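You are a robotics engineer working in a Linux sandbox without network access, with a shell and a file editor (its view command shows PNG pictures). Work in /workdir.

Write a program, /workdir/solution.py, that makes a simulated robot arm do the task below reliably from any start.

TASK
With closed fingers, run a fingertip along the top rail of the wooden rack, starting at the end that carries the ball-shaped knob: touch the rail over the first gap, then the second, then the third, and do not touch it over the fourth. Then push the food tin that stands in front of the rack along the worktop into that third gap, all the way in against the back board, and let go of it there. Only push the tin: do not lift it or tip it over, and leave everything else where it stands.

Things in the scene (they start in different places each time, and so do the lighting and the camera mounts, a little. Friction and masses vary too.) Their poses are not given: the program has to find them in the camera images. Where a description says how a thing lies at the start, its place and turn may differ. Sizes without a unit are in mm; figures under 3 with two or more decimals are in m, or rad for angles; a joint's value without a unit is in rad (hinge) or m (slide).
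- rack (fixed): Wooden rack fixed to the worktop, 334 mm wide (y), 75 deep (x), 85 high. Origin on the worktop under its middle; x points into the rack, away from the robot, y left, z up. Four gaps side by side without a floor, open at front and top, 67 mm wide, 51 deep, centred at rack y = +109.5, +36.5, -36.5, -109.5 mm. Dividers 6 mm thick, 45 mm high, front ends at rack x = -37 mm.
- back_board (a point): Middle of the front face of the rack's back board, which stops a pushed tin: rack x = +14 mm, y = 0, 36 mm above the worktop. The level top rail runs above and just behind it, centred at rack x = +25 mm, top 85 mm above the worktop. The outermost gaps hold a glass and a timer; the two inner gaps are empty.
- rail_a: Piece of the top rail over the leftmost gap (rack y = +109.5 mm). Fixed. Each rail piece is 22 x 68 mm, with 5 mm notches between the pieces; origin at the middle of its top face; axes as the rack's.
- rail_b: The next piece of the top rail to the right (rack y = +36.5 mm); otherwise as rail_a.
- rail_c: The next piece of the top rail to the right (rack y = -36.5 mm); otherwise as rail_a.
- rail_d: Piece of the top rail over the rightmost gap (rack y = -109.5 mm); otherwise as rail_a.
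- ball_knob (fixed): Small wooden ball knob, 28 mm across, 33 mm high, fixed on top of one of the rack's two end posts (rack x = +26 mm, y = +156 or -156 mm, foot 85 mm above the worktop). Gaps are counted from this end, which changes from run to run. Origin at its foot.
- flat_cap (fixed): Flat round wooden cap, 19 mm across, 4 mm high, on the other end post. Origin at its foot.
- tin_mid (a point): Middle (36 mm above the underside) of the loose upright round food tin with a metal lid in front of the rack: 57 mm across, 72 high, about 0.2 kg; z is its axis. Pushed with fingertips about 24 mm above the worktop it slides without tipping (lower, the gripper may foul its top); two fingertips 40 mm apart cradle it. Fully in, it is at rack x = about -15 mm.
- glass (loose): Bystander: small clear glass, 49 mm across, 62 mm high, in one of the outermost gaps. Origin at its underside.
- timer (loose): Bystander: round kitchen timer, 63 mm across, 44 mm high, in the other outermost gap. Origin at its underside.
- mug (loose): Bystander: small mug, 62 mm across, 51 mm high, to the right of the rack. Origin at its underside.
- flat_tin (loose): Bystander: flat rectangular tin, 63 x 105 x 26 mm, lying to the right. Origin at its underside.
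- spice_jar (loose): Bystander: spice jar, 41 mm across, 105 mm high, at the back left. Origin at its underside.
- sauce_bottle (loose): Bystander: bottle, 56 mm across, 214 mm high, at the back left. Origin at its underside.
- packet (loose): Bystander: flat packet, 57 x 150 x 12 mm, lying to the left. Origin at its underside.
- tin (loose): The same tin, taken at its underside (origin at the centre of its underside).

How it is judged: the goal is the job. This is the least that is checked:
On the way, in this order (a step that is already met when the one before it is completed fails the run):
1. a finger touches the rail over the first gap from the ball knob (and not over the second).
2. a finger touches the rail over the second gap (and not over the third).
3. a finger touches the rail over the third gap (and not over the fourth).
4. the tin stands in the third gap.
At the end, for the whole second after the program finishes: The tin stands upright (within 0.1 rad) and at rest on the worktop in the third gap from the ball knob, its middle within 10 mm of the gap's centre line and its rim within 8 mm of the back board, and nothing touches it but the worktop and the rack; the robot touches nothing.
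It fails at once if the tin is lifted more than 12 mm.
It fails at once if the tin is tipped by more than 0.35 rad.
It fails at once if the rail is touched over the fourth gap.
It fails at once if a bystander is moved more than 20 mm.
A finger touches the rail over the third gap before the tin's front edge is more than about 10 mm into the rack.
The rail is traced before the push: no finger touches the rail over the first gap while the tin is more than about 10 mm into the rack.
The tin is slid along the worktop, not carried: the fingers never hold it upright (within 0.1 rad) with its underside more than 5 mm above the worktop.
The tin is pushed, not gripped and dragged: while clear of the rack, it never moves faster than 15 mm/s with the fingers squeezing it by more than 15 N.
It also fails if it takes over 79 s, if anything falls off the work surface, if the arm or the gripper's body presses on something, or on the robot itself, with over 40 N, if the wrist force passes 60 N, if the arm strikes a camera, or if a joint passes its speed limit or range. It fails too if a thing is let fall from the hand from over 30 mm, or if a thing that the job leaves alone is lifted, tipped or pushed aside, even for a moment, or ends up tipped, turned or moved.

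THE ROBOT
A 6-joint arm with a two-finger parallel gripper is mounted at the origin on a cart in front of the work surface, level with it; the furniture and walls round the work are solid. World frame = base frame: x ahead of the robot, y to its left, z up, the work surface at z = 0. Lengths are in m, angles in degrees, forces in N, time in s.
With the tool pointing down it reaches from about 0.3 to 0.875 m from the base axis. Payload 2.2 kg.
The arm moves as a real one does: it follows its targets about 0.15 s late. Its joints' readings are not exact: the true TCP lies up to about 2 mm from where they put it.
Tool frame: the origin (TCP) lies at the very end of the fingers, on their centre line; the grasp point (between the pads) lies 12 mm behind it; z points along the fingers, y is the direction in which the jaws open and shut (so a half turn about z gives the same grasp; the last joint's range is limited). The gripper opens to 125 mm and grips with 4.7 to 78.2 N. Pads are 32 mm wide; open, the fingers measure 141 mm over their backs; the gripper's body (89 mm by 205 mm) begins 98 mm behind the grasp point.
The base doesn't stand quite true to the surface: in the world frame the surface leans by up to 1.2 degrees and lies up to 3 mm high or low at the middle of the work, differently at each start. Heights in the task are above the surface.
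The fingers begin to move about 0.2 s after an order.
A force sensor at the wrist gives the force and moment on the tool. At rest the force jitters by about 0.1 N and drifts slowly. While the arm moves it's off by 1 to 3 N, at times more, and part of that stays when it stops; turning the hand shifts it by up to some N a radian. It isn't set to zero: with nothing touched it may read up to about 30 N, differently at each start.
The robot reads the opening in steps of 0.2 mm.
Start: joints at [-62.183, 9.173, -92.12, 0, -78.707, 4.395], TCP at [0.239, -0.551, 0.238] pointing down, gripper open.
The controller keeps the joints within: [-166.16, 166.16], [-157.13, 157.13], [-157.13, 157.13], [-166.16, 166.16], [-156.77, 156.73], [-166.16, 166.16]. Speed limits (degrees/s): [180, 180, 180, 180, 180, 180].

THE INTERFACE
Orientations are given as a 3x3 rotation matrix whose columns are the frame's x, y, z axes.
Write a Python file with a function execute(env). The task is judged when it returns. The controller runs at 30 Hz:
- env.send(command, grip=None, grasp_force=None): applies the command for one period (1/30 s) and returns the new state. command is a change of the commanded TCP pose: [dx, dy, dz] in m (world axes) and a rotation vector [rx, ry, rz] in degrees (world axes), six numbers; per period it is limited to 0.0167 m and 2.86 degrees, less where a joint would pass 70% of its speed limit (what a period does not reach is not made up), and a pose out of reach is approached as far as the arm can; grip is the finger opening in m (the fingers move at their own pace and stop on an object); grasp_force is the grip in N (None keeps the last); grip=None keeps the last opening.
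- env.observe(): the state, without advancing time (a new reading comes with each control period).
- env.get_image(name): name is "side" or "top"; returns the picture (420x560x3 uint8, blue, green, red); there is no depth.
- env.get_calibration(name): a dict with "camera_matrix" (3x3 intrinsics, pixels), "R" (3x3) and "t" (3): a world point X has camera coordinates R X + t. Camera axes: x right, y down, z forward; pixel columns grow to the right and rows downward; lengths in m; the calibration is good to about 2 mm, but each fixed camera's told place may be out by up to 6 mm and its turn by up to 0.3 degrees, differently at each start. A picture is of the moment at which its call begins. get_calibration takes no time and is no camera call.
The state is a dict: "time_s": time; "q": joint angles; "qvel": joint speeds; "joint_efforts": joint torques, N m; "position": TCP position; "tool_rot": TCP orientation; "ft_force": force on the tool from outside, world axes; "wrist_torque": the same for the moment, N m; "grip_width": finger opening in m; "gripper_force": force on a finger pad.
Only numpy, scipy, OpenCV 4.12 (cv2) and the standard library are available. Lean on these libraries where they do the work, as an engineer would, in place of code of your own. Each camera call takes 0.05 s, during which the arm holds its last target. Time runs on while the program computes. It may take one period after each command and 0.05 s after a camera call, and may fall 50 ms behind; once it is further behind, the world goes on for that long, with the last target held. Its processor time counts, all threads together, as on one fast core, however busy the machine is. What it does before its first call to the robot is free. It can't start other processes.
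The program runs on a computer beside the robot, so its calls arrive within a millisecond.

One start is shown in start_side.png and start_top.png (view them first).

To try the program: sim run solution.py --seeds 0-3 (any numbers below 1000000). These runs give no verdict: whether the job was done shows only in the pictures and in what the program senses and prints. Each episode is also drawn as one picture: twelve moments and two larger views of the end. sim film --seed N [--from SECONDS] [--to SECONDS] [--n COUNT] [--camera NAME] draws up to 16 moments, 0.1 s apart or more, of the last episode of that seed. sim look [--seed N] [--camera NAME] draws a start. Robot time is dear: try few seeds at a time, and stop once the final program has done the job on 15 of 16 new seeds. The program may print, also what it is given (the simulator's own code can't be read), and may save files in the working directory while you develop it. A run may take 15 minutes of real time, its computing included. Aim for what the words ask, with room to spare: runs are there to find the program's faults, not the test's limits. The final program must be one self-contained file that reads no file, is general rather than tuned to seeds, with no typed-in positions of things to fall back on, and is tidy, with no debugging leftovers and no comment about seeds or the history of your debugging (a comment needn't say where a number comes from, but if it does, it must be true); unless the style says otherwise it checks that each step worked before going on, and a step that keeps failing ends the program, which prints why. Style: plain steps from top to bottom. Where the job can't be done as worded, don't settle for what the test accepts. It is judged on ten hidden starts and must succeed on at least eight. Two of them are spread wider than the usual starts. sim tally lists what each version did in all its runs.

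```bash
cd /workdir; ls -la; sim --help; nproc; python3 -c "import cv2,scipy;print(cv2.__version__, scipy.__version__)"
```

View /workdir/start_side.png

View /workdir/start_top.png

```text
total 596
drwxr-xr-x  3 agent agent   4096 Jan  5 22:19 .
drwxr-xr-x 23 root  root    4096 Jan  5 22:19 ..
drwxr-xr-x  2 agent agent   4096 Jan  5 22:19 pics
-rw-r--r--  1 agent agent 348926 Jan  1  1970 start_side.png
-rw-r--r--  1 agent agent 243420 Jan  1  1970 start_top.png
usage: sim [-h] {run,look,film,tally} ...

positional arguments:
  {run,look,film,tally}

options:
  -h, --help            show this help message and exit
4
4.12.0 1.16.1
```

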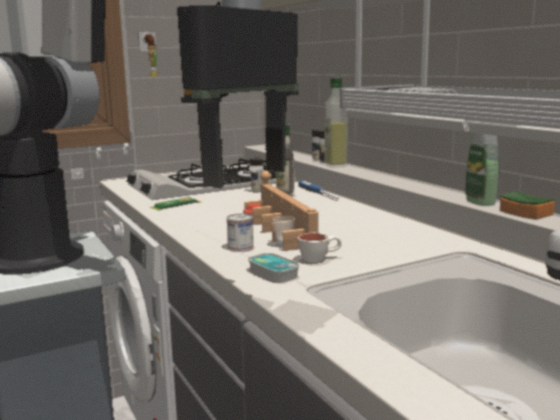

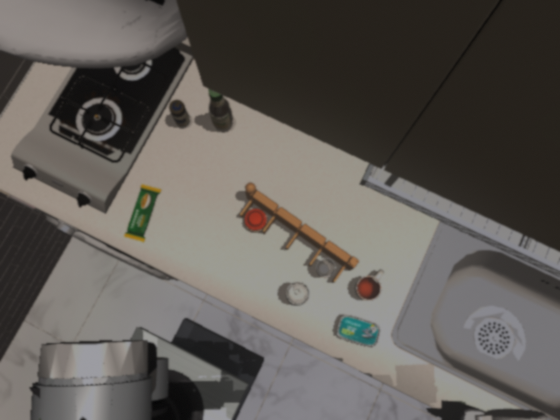

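```bash
cd /workdir; for c in run look film tally; do sim $c --help; done; ls pics
mkdir -p data; cat > grab.py <<'E'
import numpy as np, cv2, pickle, time
def execute(env):
    d={'s':env.observe()}
    for n in('side','top'):
        d[n]=[env.get_image(n) for i in range(4)]; d[n+'_c']=env.get_calibration(n)
    print(d['s'],d['side_c'],d['top_c'])
    pickle.dump(d,open('/workdir/data/g_%d.pkl'%time.time_ns(),'wb'))
E
sim run grab.py --seeds 0; ls data pics
```

```text
usage: sim run [-h] [--seeds SEEDS] [--film] program

positional arguments:
  program

options:
  -h, --help     show this help message and exit
  --seeds SEEDS
  --film
usage: sim look [-h] [--seed SEED] [--camera CAMERA]

options:
  -h, --help       show this help message and exit
  --seed SEED
  --camera CAMERA
usage: sim film [-h] [--seed SEED] [--from START] [--to STOP] [--n N]
                [--camera CAMERA]

options:
  -h, --help       show this help message and exit
  --seed SEED
  --from START
  --to STOP
  --n N
  --camera CAMERA
usage: sim tally [-h] [program]

positional arguments:
  program

options:
  -h, --help  show this help message and exit
seed 0: ran (1.7 s)
  peaks (forces smoothed over 0.04 s; joint_speed as a share of its limit): {'wrist_N': 0.81, 'joint_speed': 0.0}
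  printed:
    {'time_s': 0.0, 'q': array([-62.17533606,   9.52293716, -92.6903312 ,   0.13819708,
           -78.71190284,   4.39191987]), 'qvel': array([ 3.14166444e-02,  3.53199732e-01, -7.33328294e-01,  1.04369333e-01,
           -2.10663029e-01, -3.78793457e-04]), 'joint_efforts': array([-2.65707643e-01, -3.92663221e+01,  3.00334052e+01, -1.84861642e+00,
           -9.92210789e-02,  6.60457017e-03]), 'position': array([ 0.23675753, -0.5450314 ,  0.22943545]), 'tool_rot': array([[ 0.39717723, -0.91772578, -0.00544456],
           [-0.91759752, -0.39721298,  0.01538324],
           [-0.01628025, -0.00111396, -0.99986685]]), 'ft_force': array([  3.7797292 ,   7.31012802, -12.24736577]), 'wrist_torque': array([ 0.22639293, -0.01431569,  0.06228244]), 'gripper_force': 0.0, 'grip_width': 0.12509499999999998} {'camera_matrix': array([[575.24508175,   0.        , 271.25592484],
           [  0.        , 575.24508175, 198.68269088],
           [  0.        ,   0.        ,   1.        ]]), 'R': array([[ 0.87729083, -0.47909547, -0.02878065],
           [-0.12167701, -0.16400064, -0.97892722],
           [ 0.46427955,  0.86230581, -0.20217117]]), 't': array([-0.5091817 ,  0.1426657 ,  1.21506024])} {'camera_matrix': array([[533.18990491,   0.        , 273.79424295],
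           [  0.        , 533.18990491, 207.34680987],
           [  0.        ,   0.        ,   1.        ]]), 'R': array([[ 0.39450957, -0.91883947, -0.00980917],
           [-0.89960472, -0.38403132, -0.20792135],
           [ 0.18727931,  0.09085133, -0.97809636]]), 't': array([-0.24070668,  0.52967942,  1.28799575])}
1 run
data:
g_1799187611096388479.pkl

pics:
```

```bash
cd /workdir; sim look --seed 1; sim look --seed 2 --camera top; ls -la pics .; sim tally
```

```text
picture: /workdir/pics/look_1.png
picture: /workdir/pics/look_2.png
.:
total 604
drwxr-xr-x  4 agent agent   4096 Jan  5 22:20 .
drwxr-xr-x 23 root  root    4096 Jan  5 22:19 ..
drwxr-xr-x  2 agent agent   4096 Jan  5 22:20 data
-rw-r--r--  1 agent agent    305 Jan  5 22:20 grab.py
drwxr-xr-x  2 agent agent   4096 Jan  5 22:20 pics
-rw-r--r--  1 agent agent 348926 Jan  1  1970 start_side.png
-rw-r--r--  1 agent agent 243420 Jan  1  1970 start_top.png

pics:
total 572
drwxr-xr-x 2 agent agent   4096 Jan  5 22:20 .
drwxr-xr-x 4 agent agent   4096 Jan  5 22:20 ..
-rw-r--r-- 1 agent agent 345817 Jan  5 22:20 look_1.png
-rw-r--r-- 1 agent agent 227916 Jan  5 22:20 look_2.png
version 1, grab.py: 1 runs, on seeds 0; peak wrist force 1 N, highest fall 0 mm, largest shift of a thing to be left alone 0 mm
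The program as it stands hasn't run.
```

```bash
cd /workdir; mv data/g_*.pkl data/s0.pkl; sed -i '/print/d' grab.py; for s in 1 2 3 4 5 6 7 8 9 10 11; do sim run grab.py --seeds $s >/dev/null; mv data/g_*.pkl data/s$s.pkl; done
cat > m.py <<'E'
import pickle,cv2,numpy as np
D=[pickle.load(open(f'data/s{i}.pkl','rb')) for i in range(12)]
for n in('top','side'):
    cv2.imwrite(f'pics/m_{n}.png',np.vstack([np.hstack([D[r*3+c][n][0] for c in range(3)]) for r in range(4)]))
    for d in D:
        c=d[n+'_c'];print(n,(-c['R'].T@c['t']).round(3),c['R'][2].round(3),c['camera_matrix'][0].round(1),np.std(d[n][2].astype(float)-d[n][3]).round(2))
E
python3 m.py
```

View /workdir/pics/m_top.png

View /workdir/pics/m_side.png

```text
top [ 0.33  -0.135  1.368] [ 0.187  0.091 -0.978] [533.2   0.  273.8] 0.71
top [ 0.352 -0.129  1.365] [ 0.147  0.074 -0.986] [533.2   0.  273.8] 0.71
top [ 0.311 -0.157  1.387] [ 0.186  0.097 -0.978] [533.2   0.  273.8] 0.72
top [ 0.304 -0.146  1.377] [ 0.189  0.09  -0.978] [533.2   0.  273.8] 0.68
top [ 0.348 -0.127  1.364] [ 0.178  0.069 -0.982] [533.2   0.  273.8] 0.68
top [ 0.307 -0.156  1.385] [ 0.194  0.094 -0.976] [533.2   0.  273.8] 0.67
top [ 0.334 -0.155  1.394] [ 0.165  0.088 -0.982] [533.2   0.  273.8] 0.69
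top [ 0.318 -0.143  1.356] [ 0.18   0.072 -0.981] [533.2   0.  273.8] 0.75
top [ 0.315 -0.123  1.382] [ 0.192  0.065 -0.979] [533.2   0.  273.8] 0.74
top [ 0.322 -0.127  1.389] [ 0.184  0.087 -0.979] [533.2   0.  273.8] 0.71
top [ 0.338 -0.146  1.396] [ 0.167  0.075 -0.983] [533.2   0.  273.8] 0.65
top [ 0.297 -0.124  1.355] [ 0.212  0.076 -0.974] [533.2   0.  273.8] 0.71
side [-0.1   -1.268  0.371] [ 0.464  0.862 -0.202] [575.2   0.  271.3] 2.76
side [-0.076 -1.259  0.417] [ 0.452  0.856 -0.25 ] [575.2   0.  271.3] 2.78
side [-0.079 -1.27   0.38 ] [ 0.453  0.869 -0.197] [575.2   0.  271.3] 2.74
side [-0.108 -1.269  0.374] [ 0.467  0.858 -0.215] [575.2   0.  271.3] 2.78
side [-0.089 -1.256  0.42 ] [ 0.468  0.854 -0.229] [575.2   0.  271.3] 2.72
side [-0.072 -1.276  0.369] [ 0.436  0.877 -0.202] [575.2   0.  271.3] 2.75
side [-0.091 -1.271  0.413] [ 0.451  0.862 -0.23 ] [575.2   0.  271.3] 2.72
side [-0.102 -1.289  0.351] [ 0.457  0.87  -0.184] [575.2   0.  271.3] 2.69
side [-0.069 -1.255  0.405] [ 0.459  0.855 -0.241] [575.2   0.  271.3] 2.69
side [-0.076 -1.281  0.405] [ 0.446  0.866 -0.227] [575.2   0.  271.3] 2.56
side [-0.08  -1.247  0.382] [ 0.45   0.868 -0.208] [575.2   0.  271.3] 2.51
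side [-0.098 -1.264  0.387] [ 0.454  0.867 -0.203] [575.2   0.  271.3] 2.64
```

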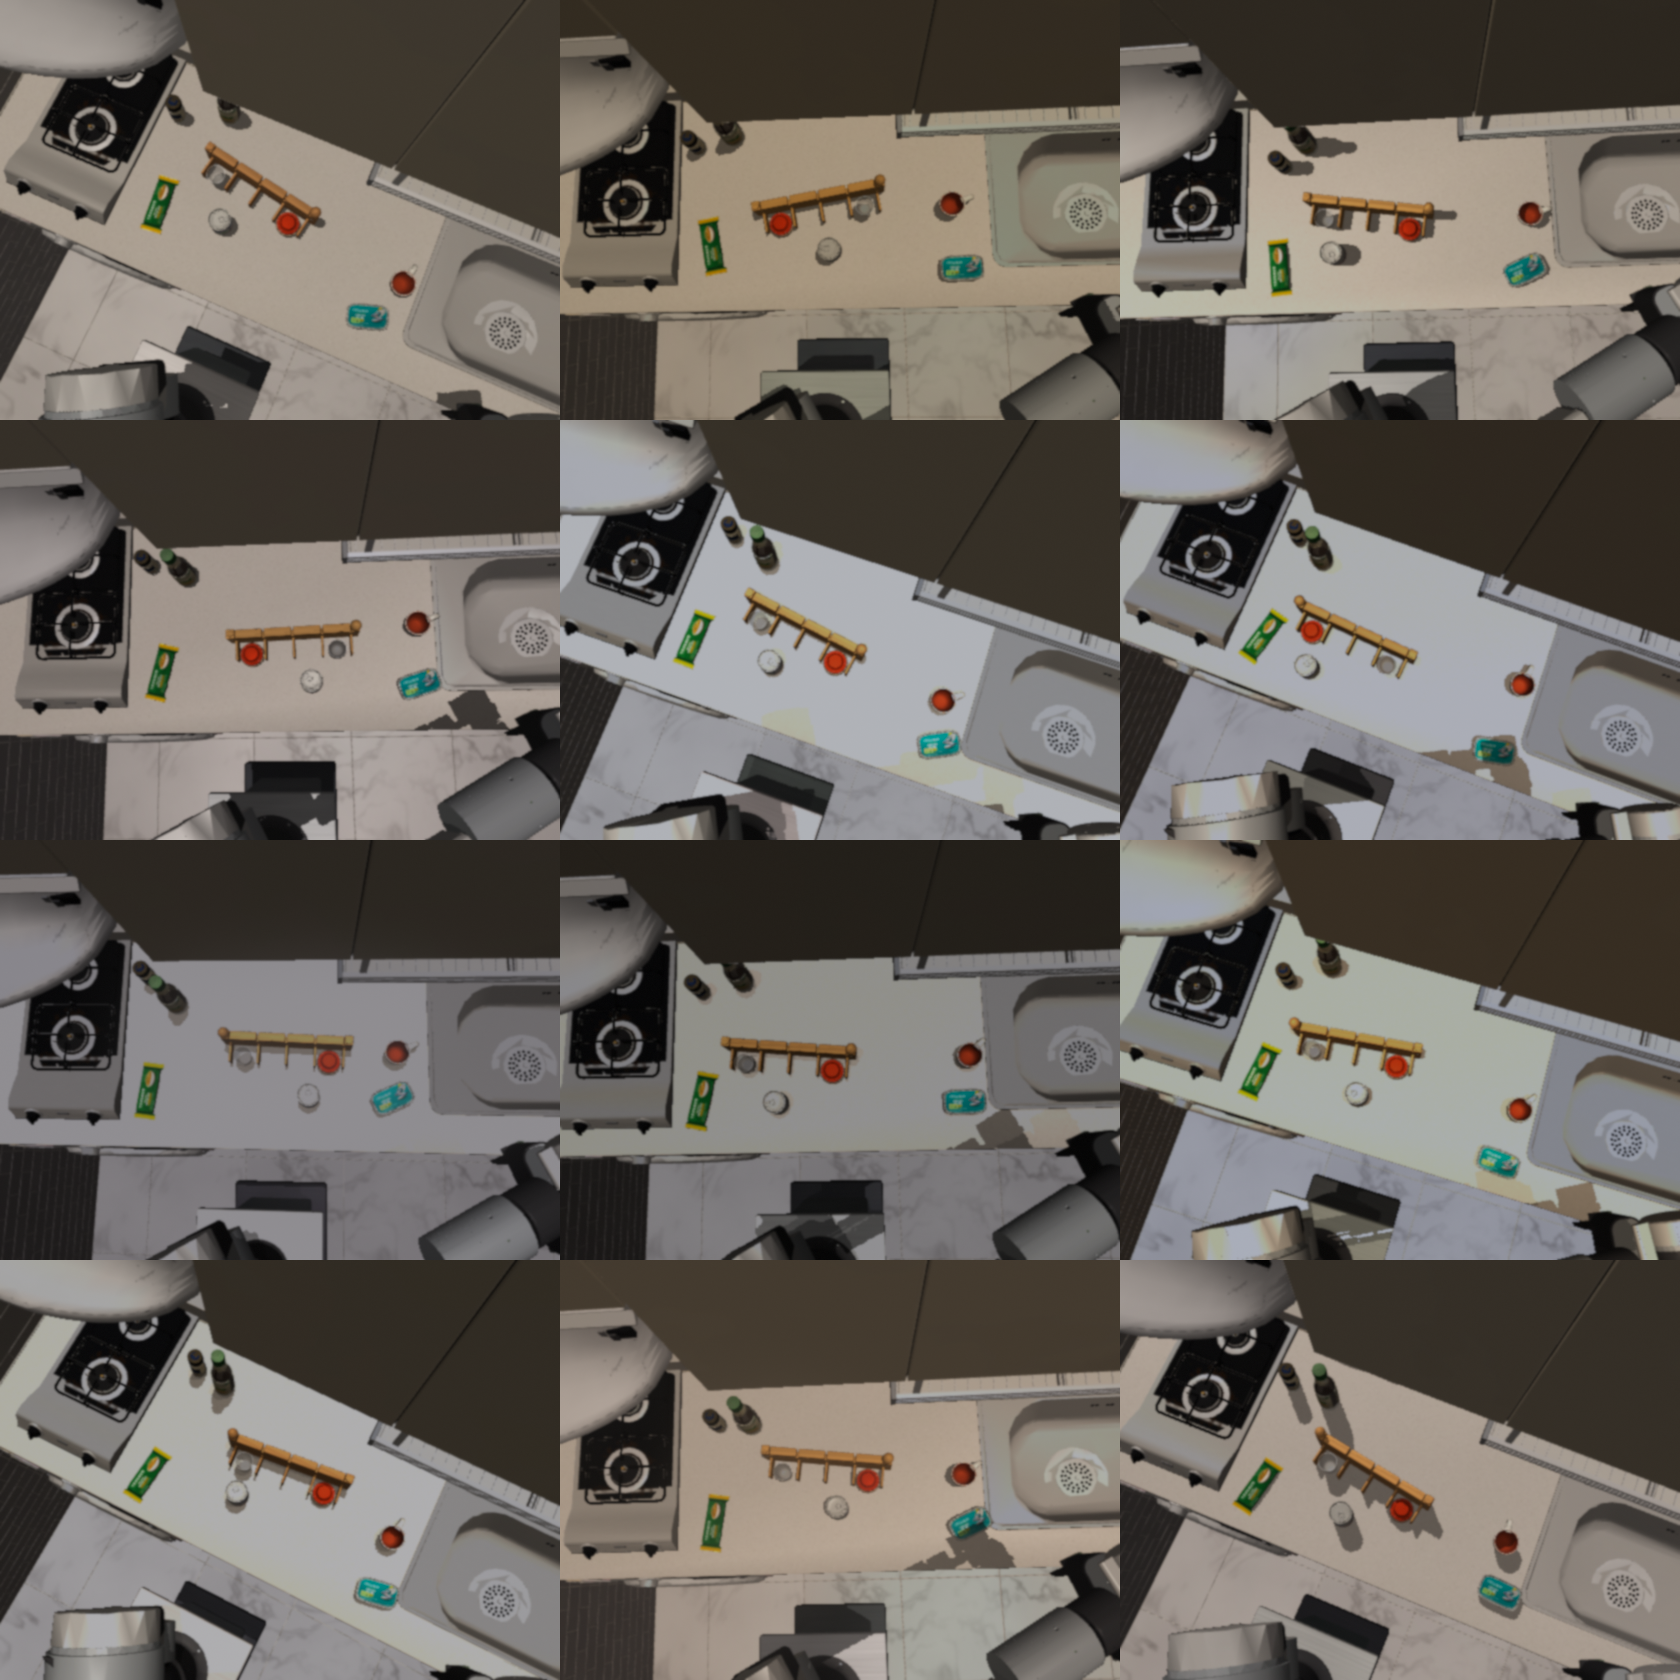

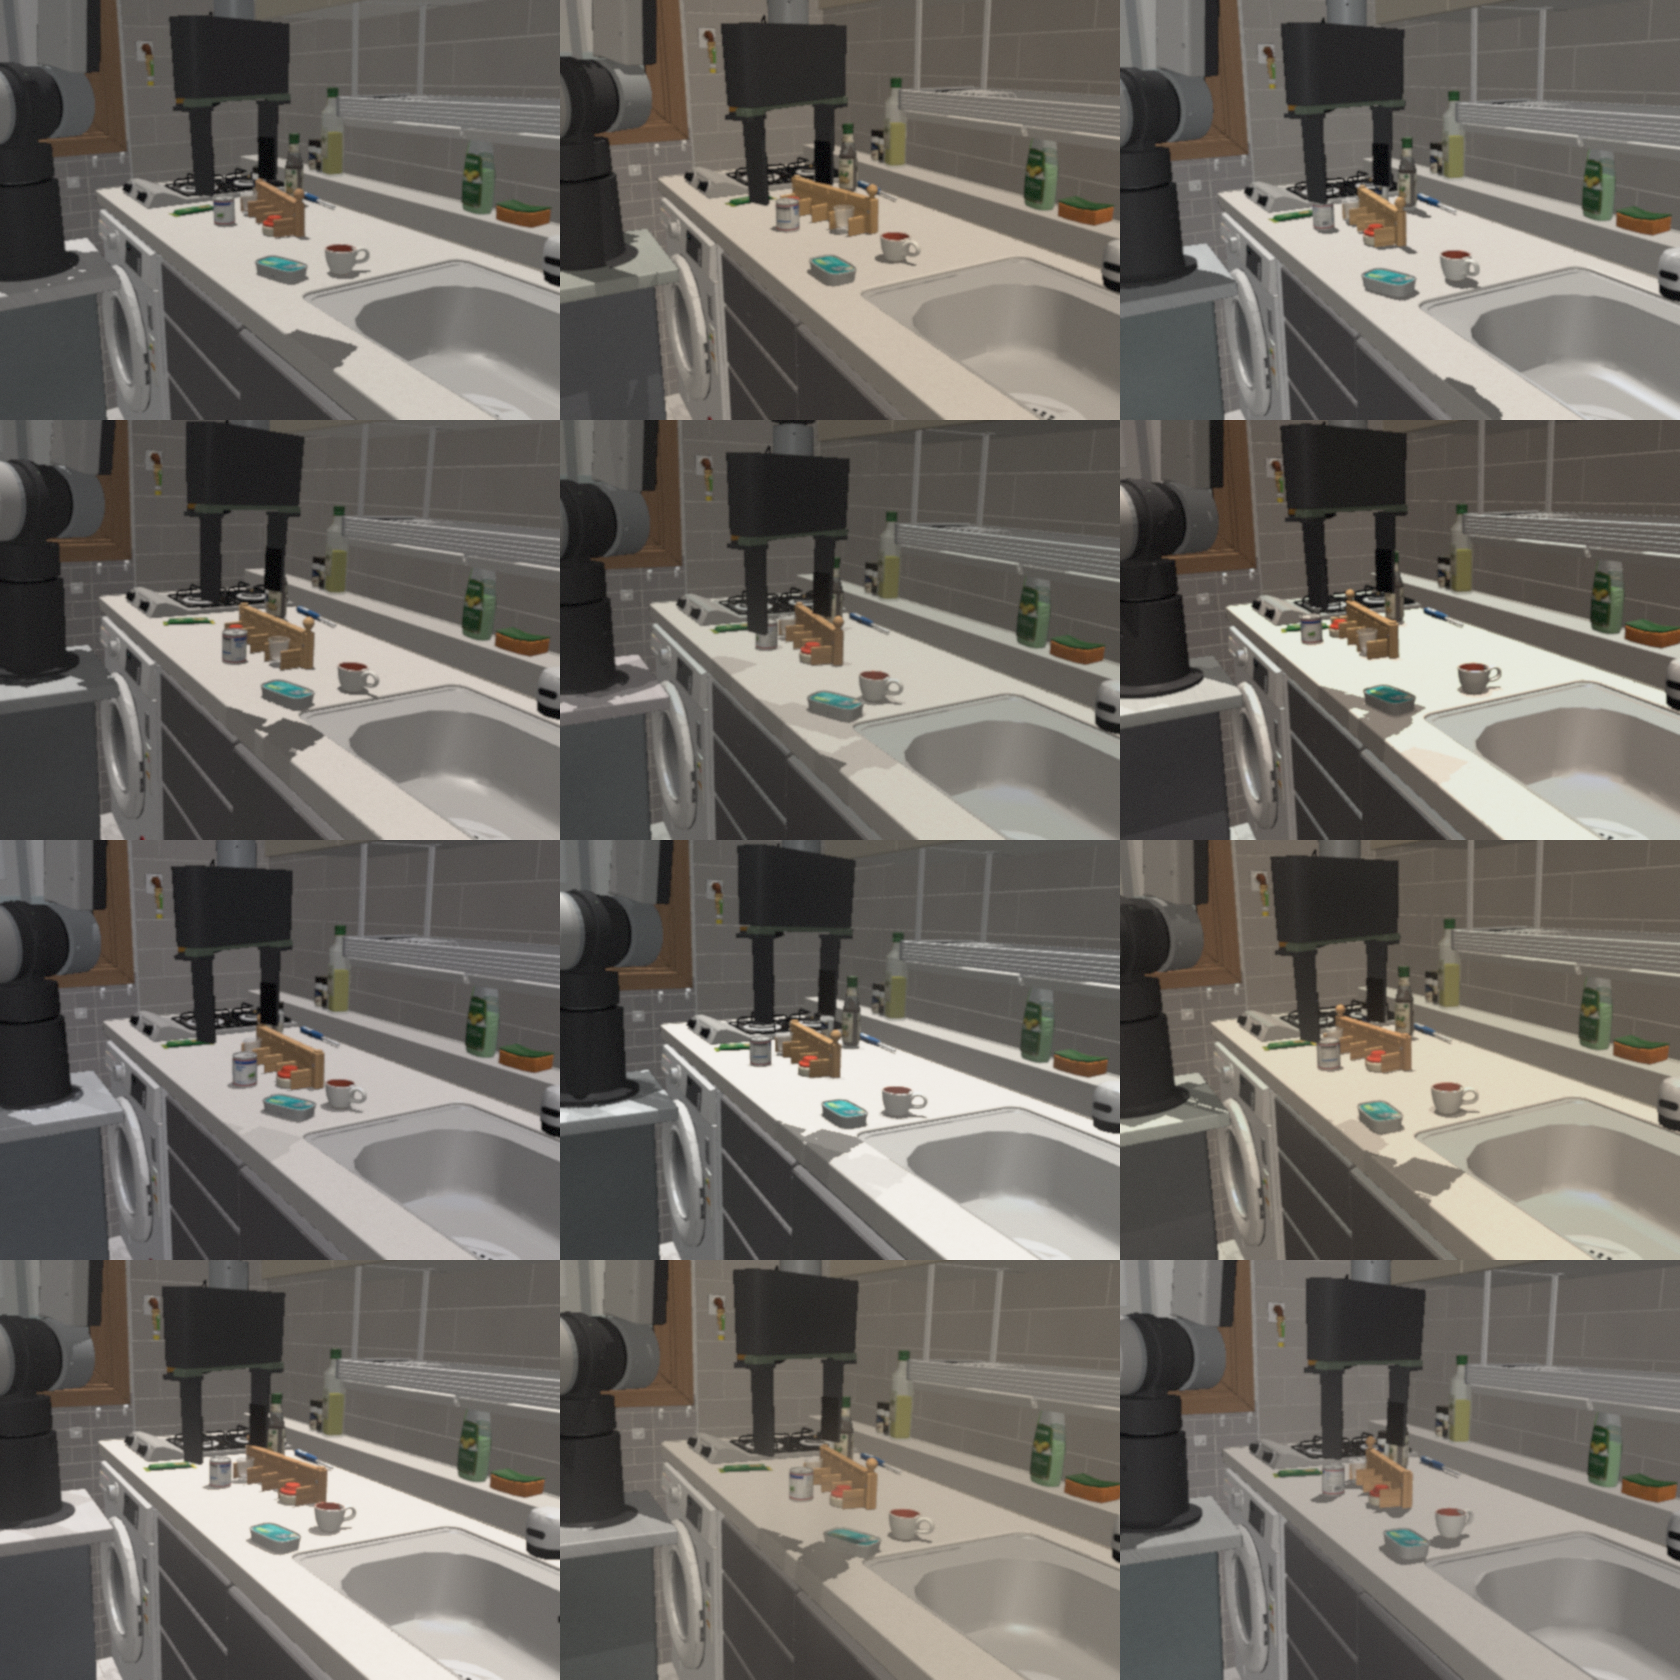

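```bash
cd /workdir; cat > m2.py <<'E'
import pickle,cv2,numpy as np
D=[pickle.load(open(f'data/s{i}.pkl','rb')) for i in range(12)]
def rect(im,c,z,x0,y0,h,w,res):
    v,u=np.mgrid[:h,:w]
    P=np.stack([x0-v*res,y0-u*res,z+0*u],-1)
    q=(P@c['R'].T+c['t'])@c['camera_matrix'].T
    q=(q[...,:2]/q[...,2:]).astype(np.float32)
    return cv2.remap(im,q[...,0],q[...,1],cv2.INTER_CUBIC)
T=[]
for d in D:
    im=np.mean(d['top'],0).astype(np.float32)
    r=rect(im,d['top_c'],.085,.75,.28,420,620,.001)
    T.append(np.clip(r/np.median(r.reshape(-1,3),0)*200,0,255))
cv2.imwrite('pics/r.png',np.vstack([np.hstack(T[r*3:r*3+3]) for r in range(4)]))
cv2.imwrite('pics/z.png',np.hstack([cv2.resize(np.mean(D[i]['side'],0)[80:280,170:350],None,fx=5,fy=5,interpolation=cv2.INTER_CUBIC)*1.2 for i in (3,1)]))
E
python3 m2.py
```

View /workdir/pics/r.png

View /workdir/pics/z.png

```text
[ WARN:0@0.316] global loadsave.cpp:1063 imwrite_ Unsupported depth image for selected encoder is fallbacked to CV_8U.
```

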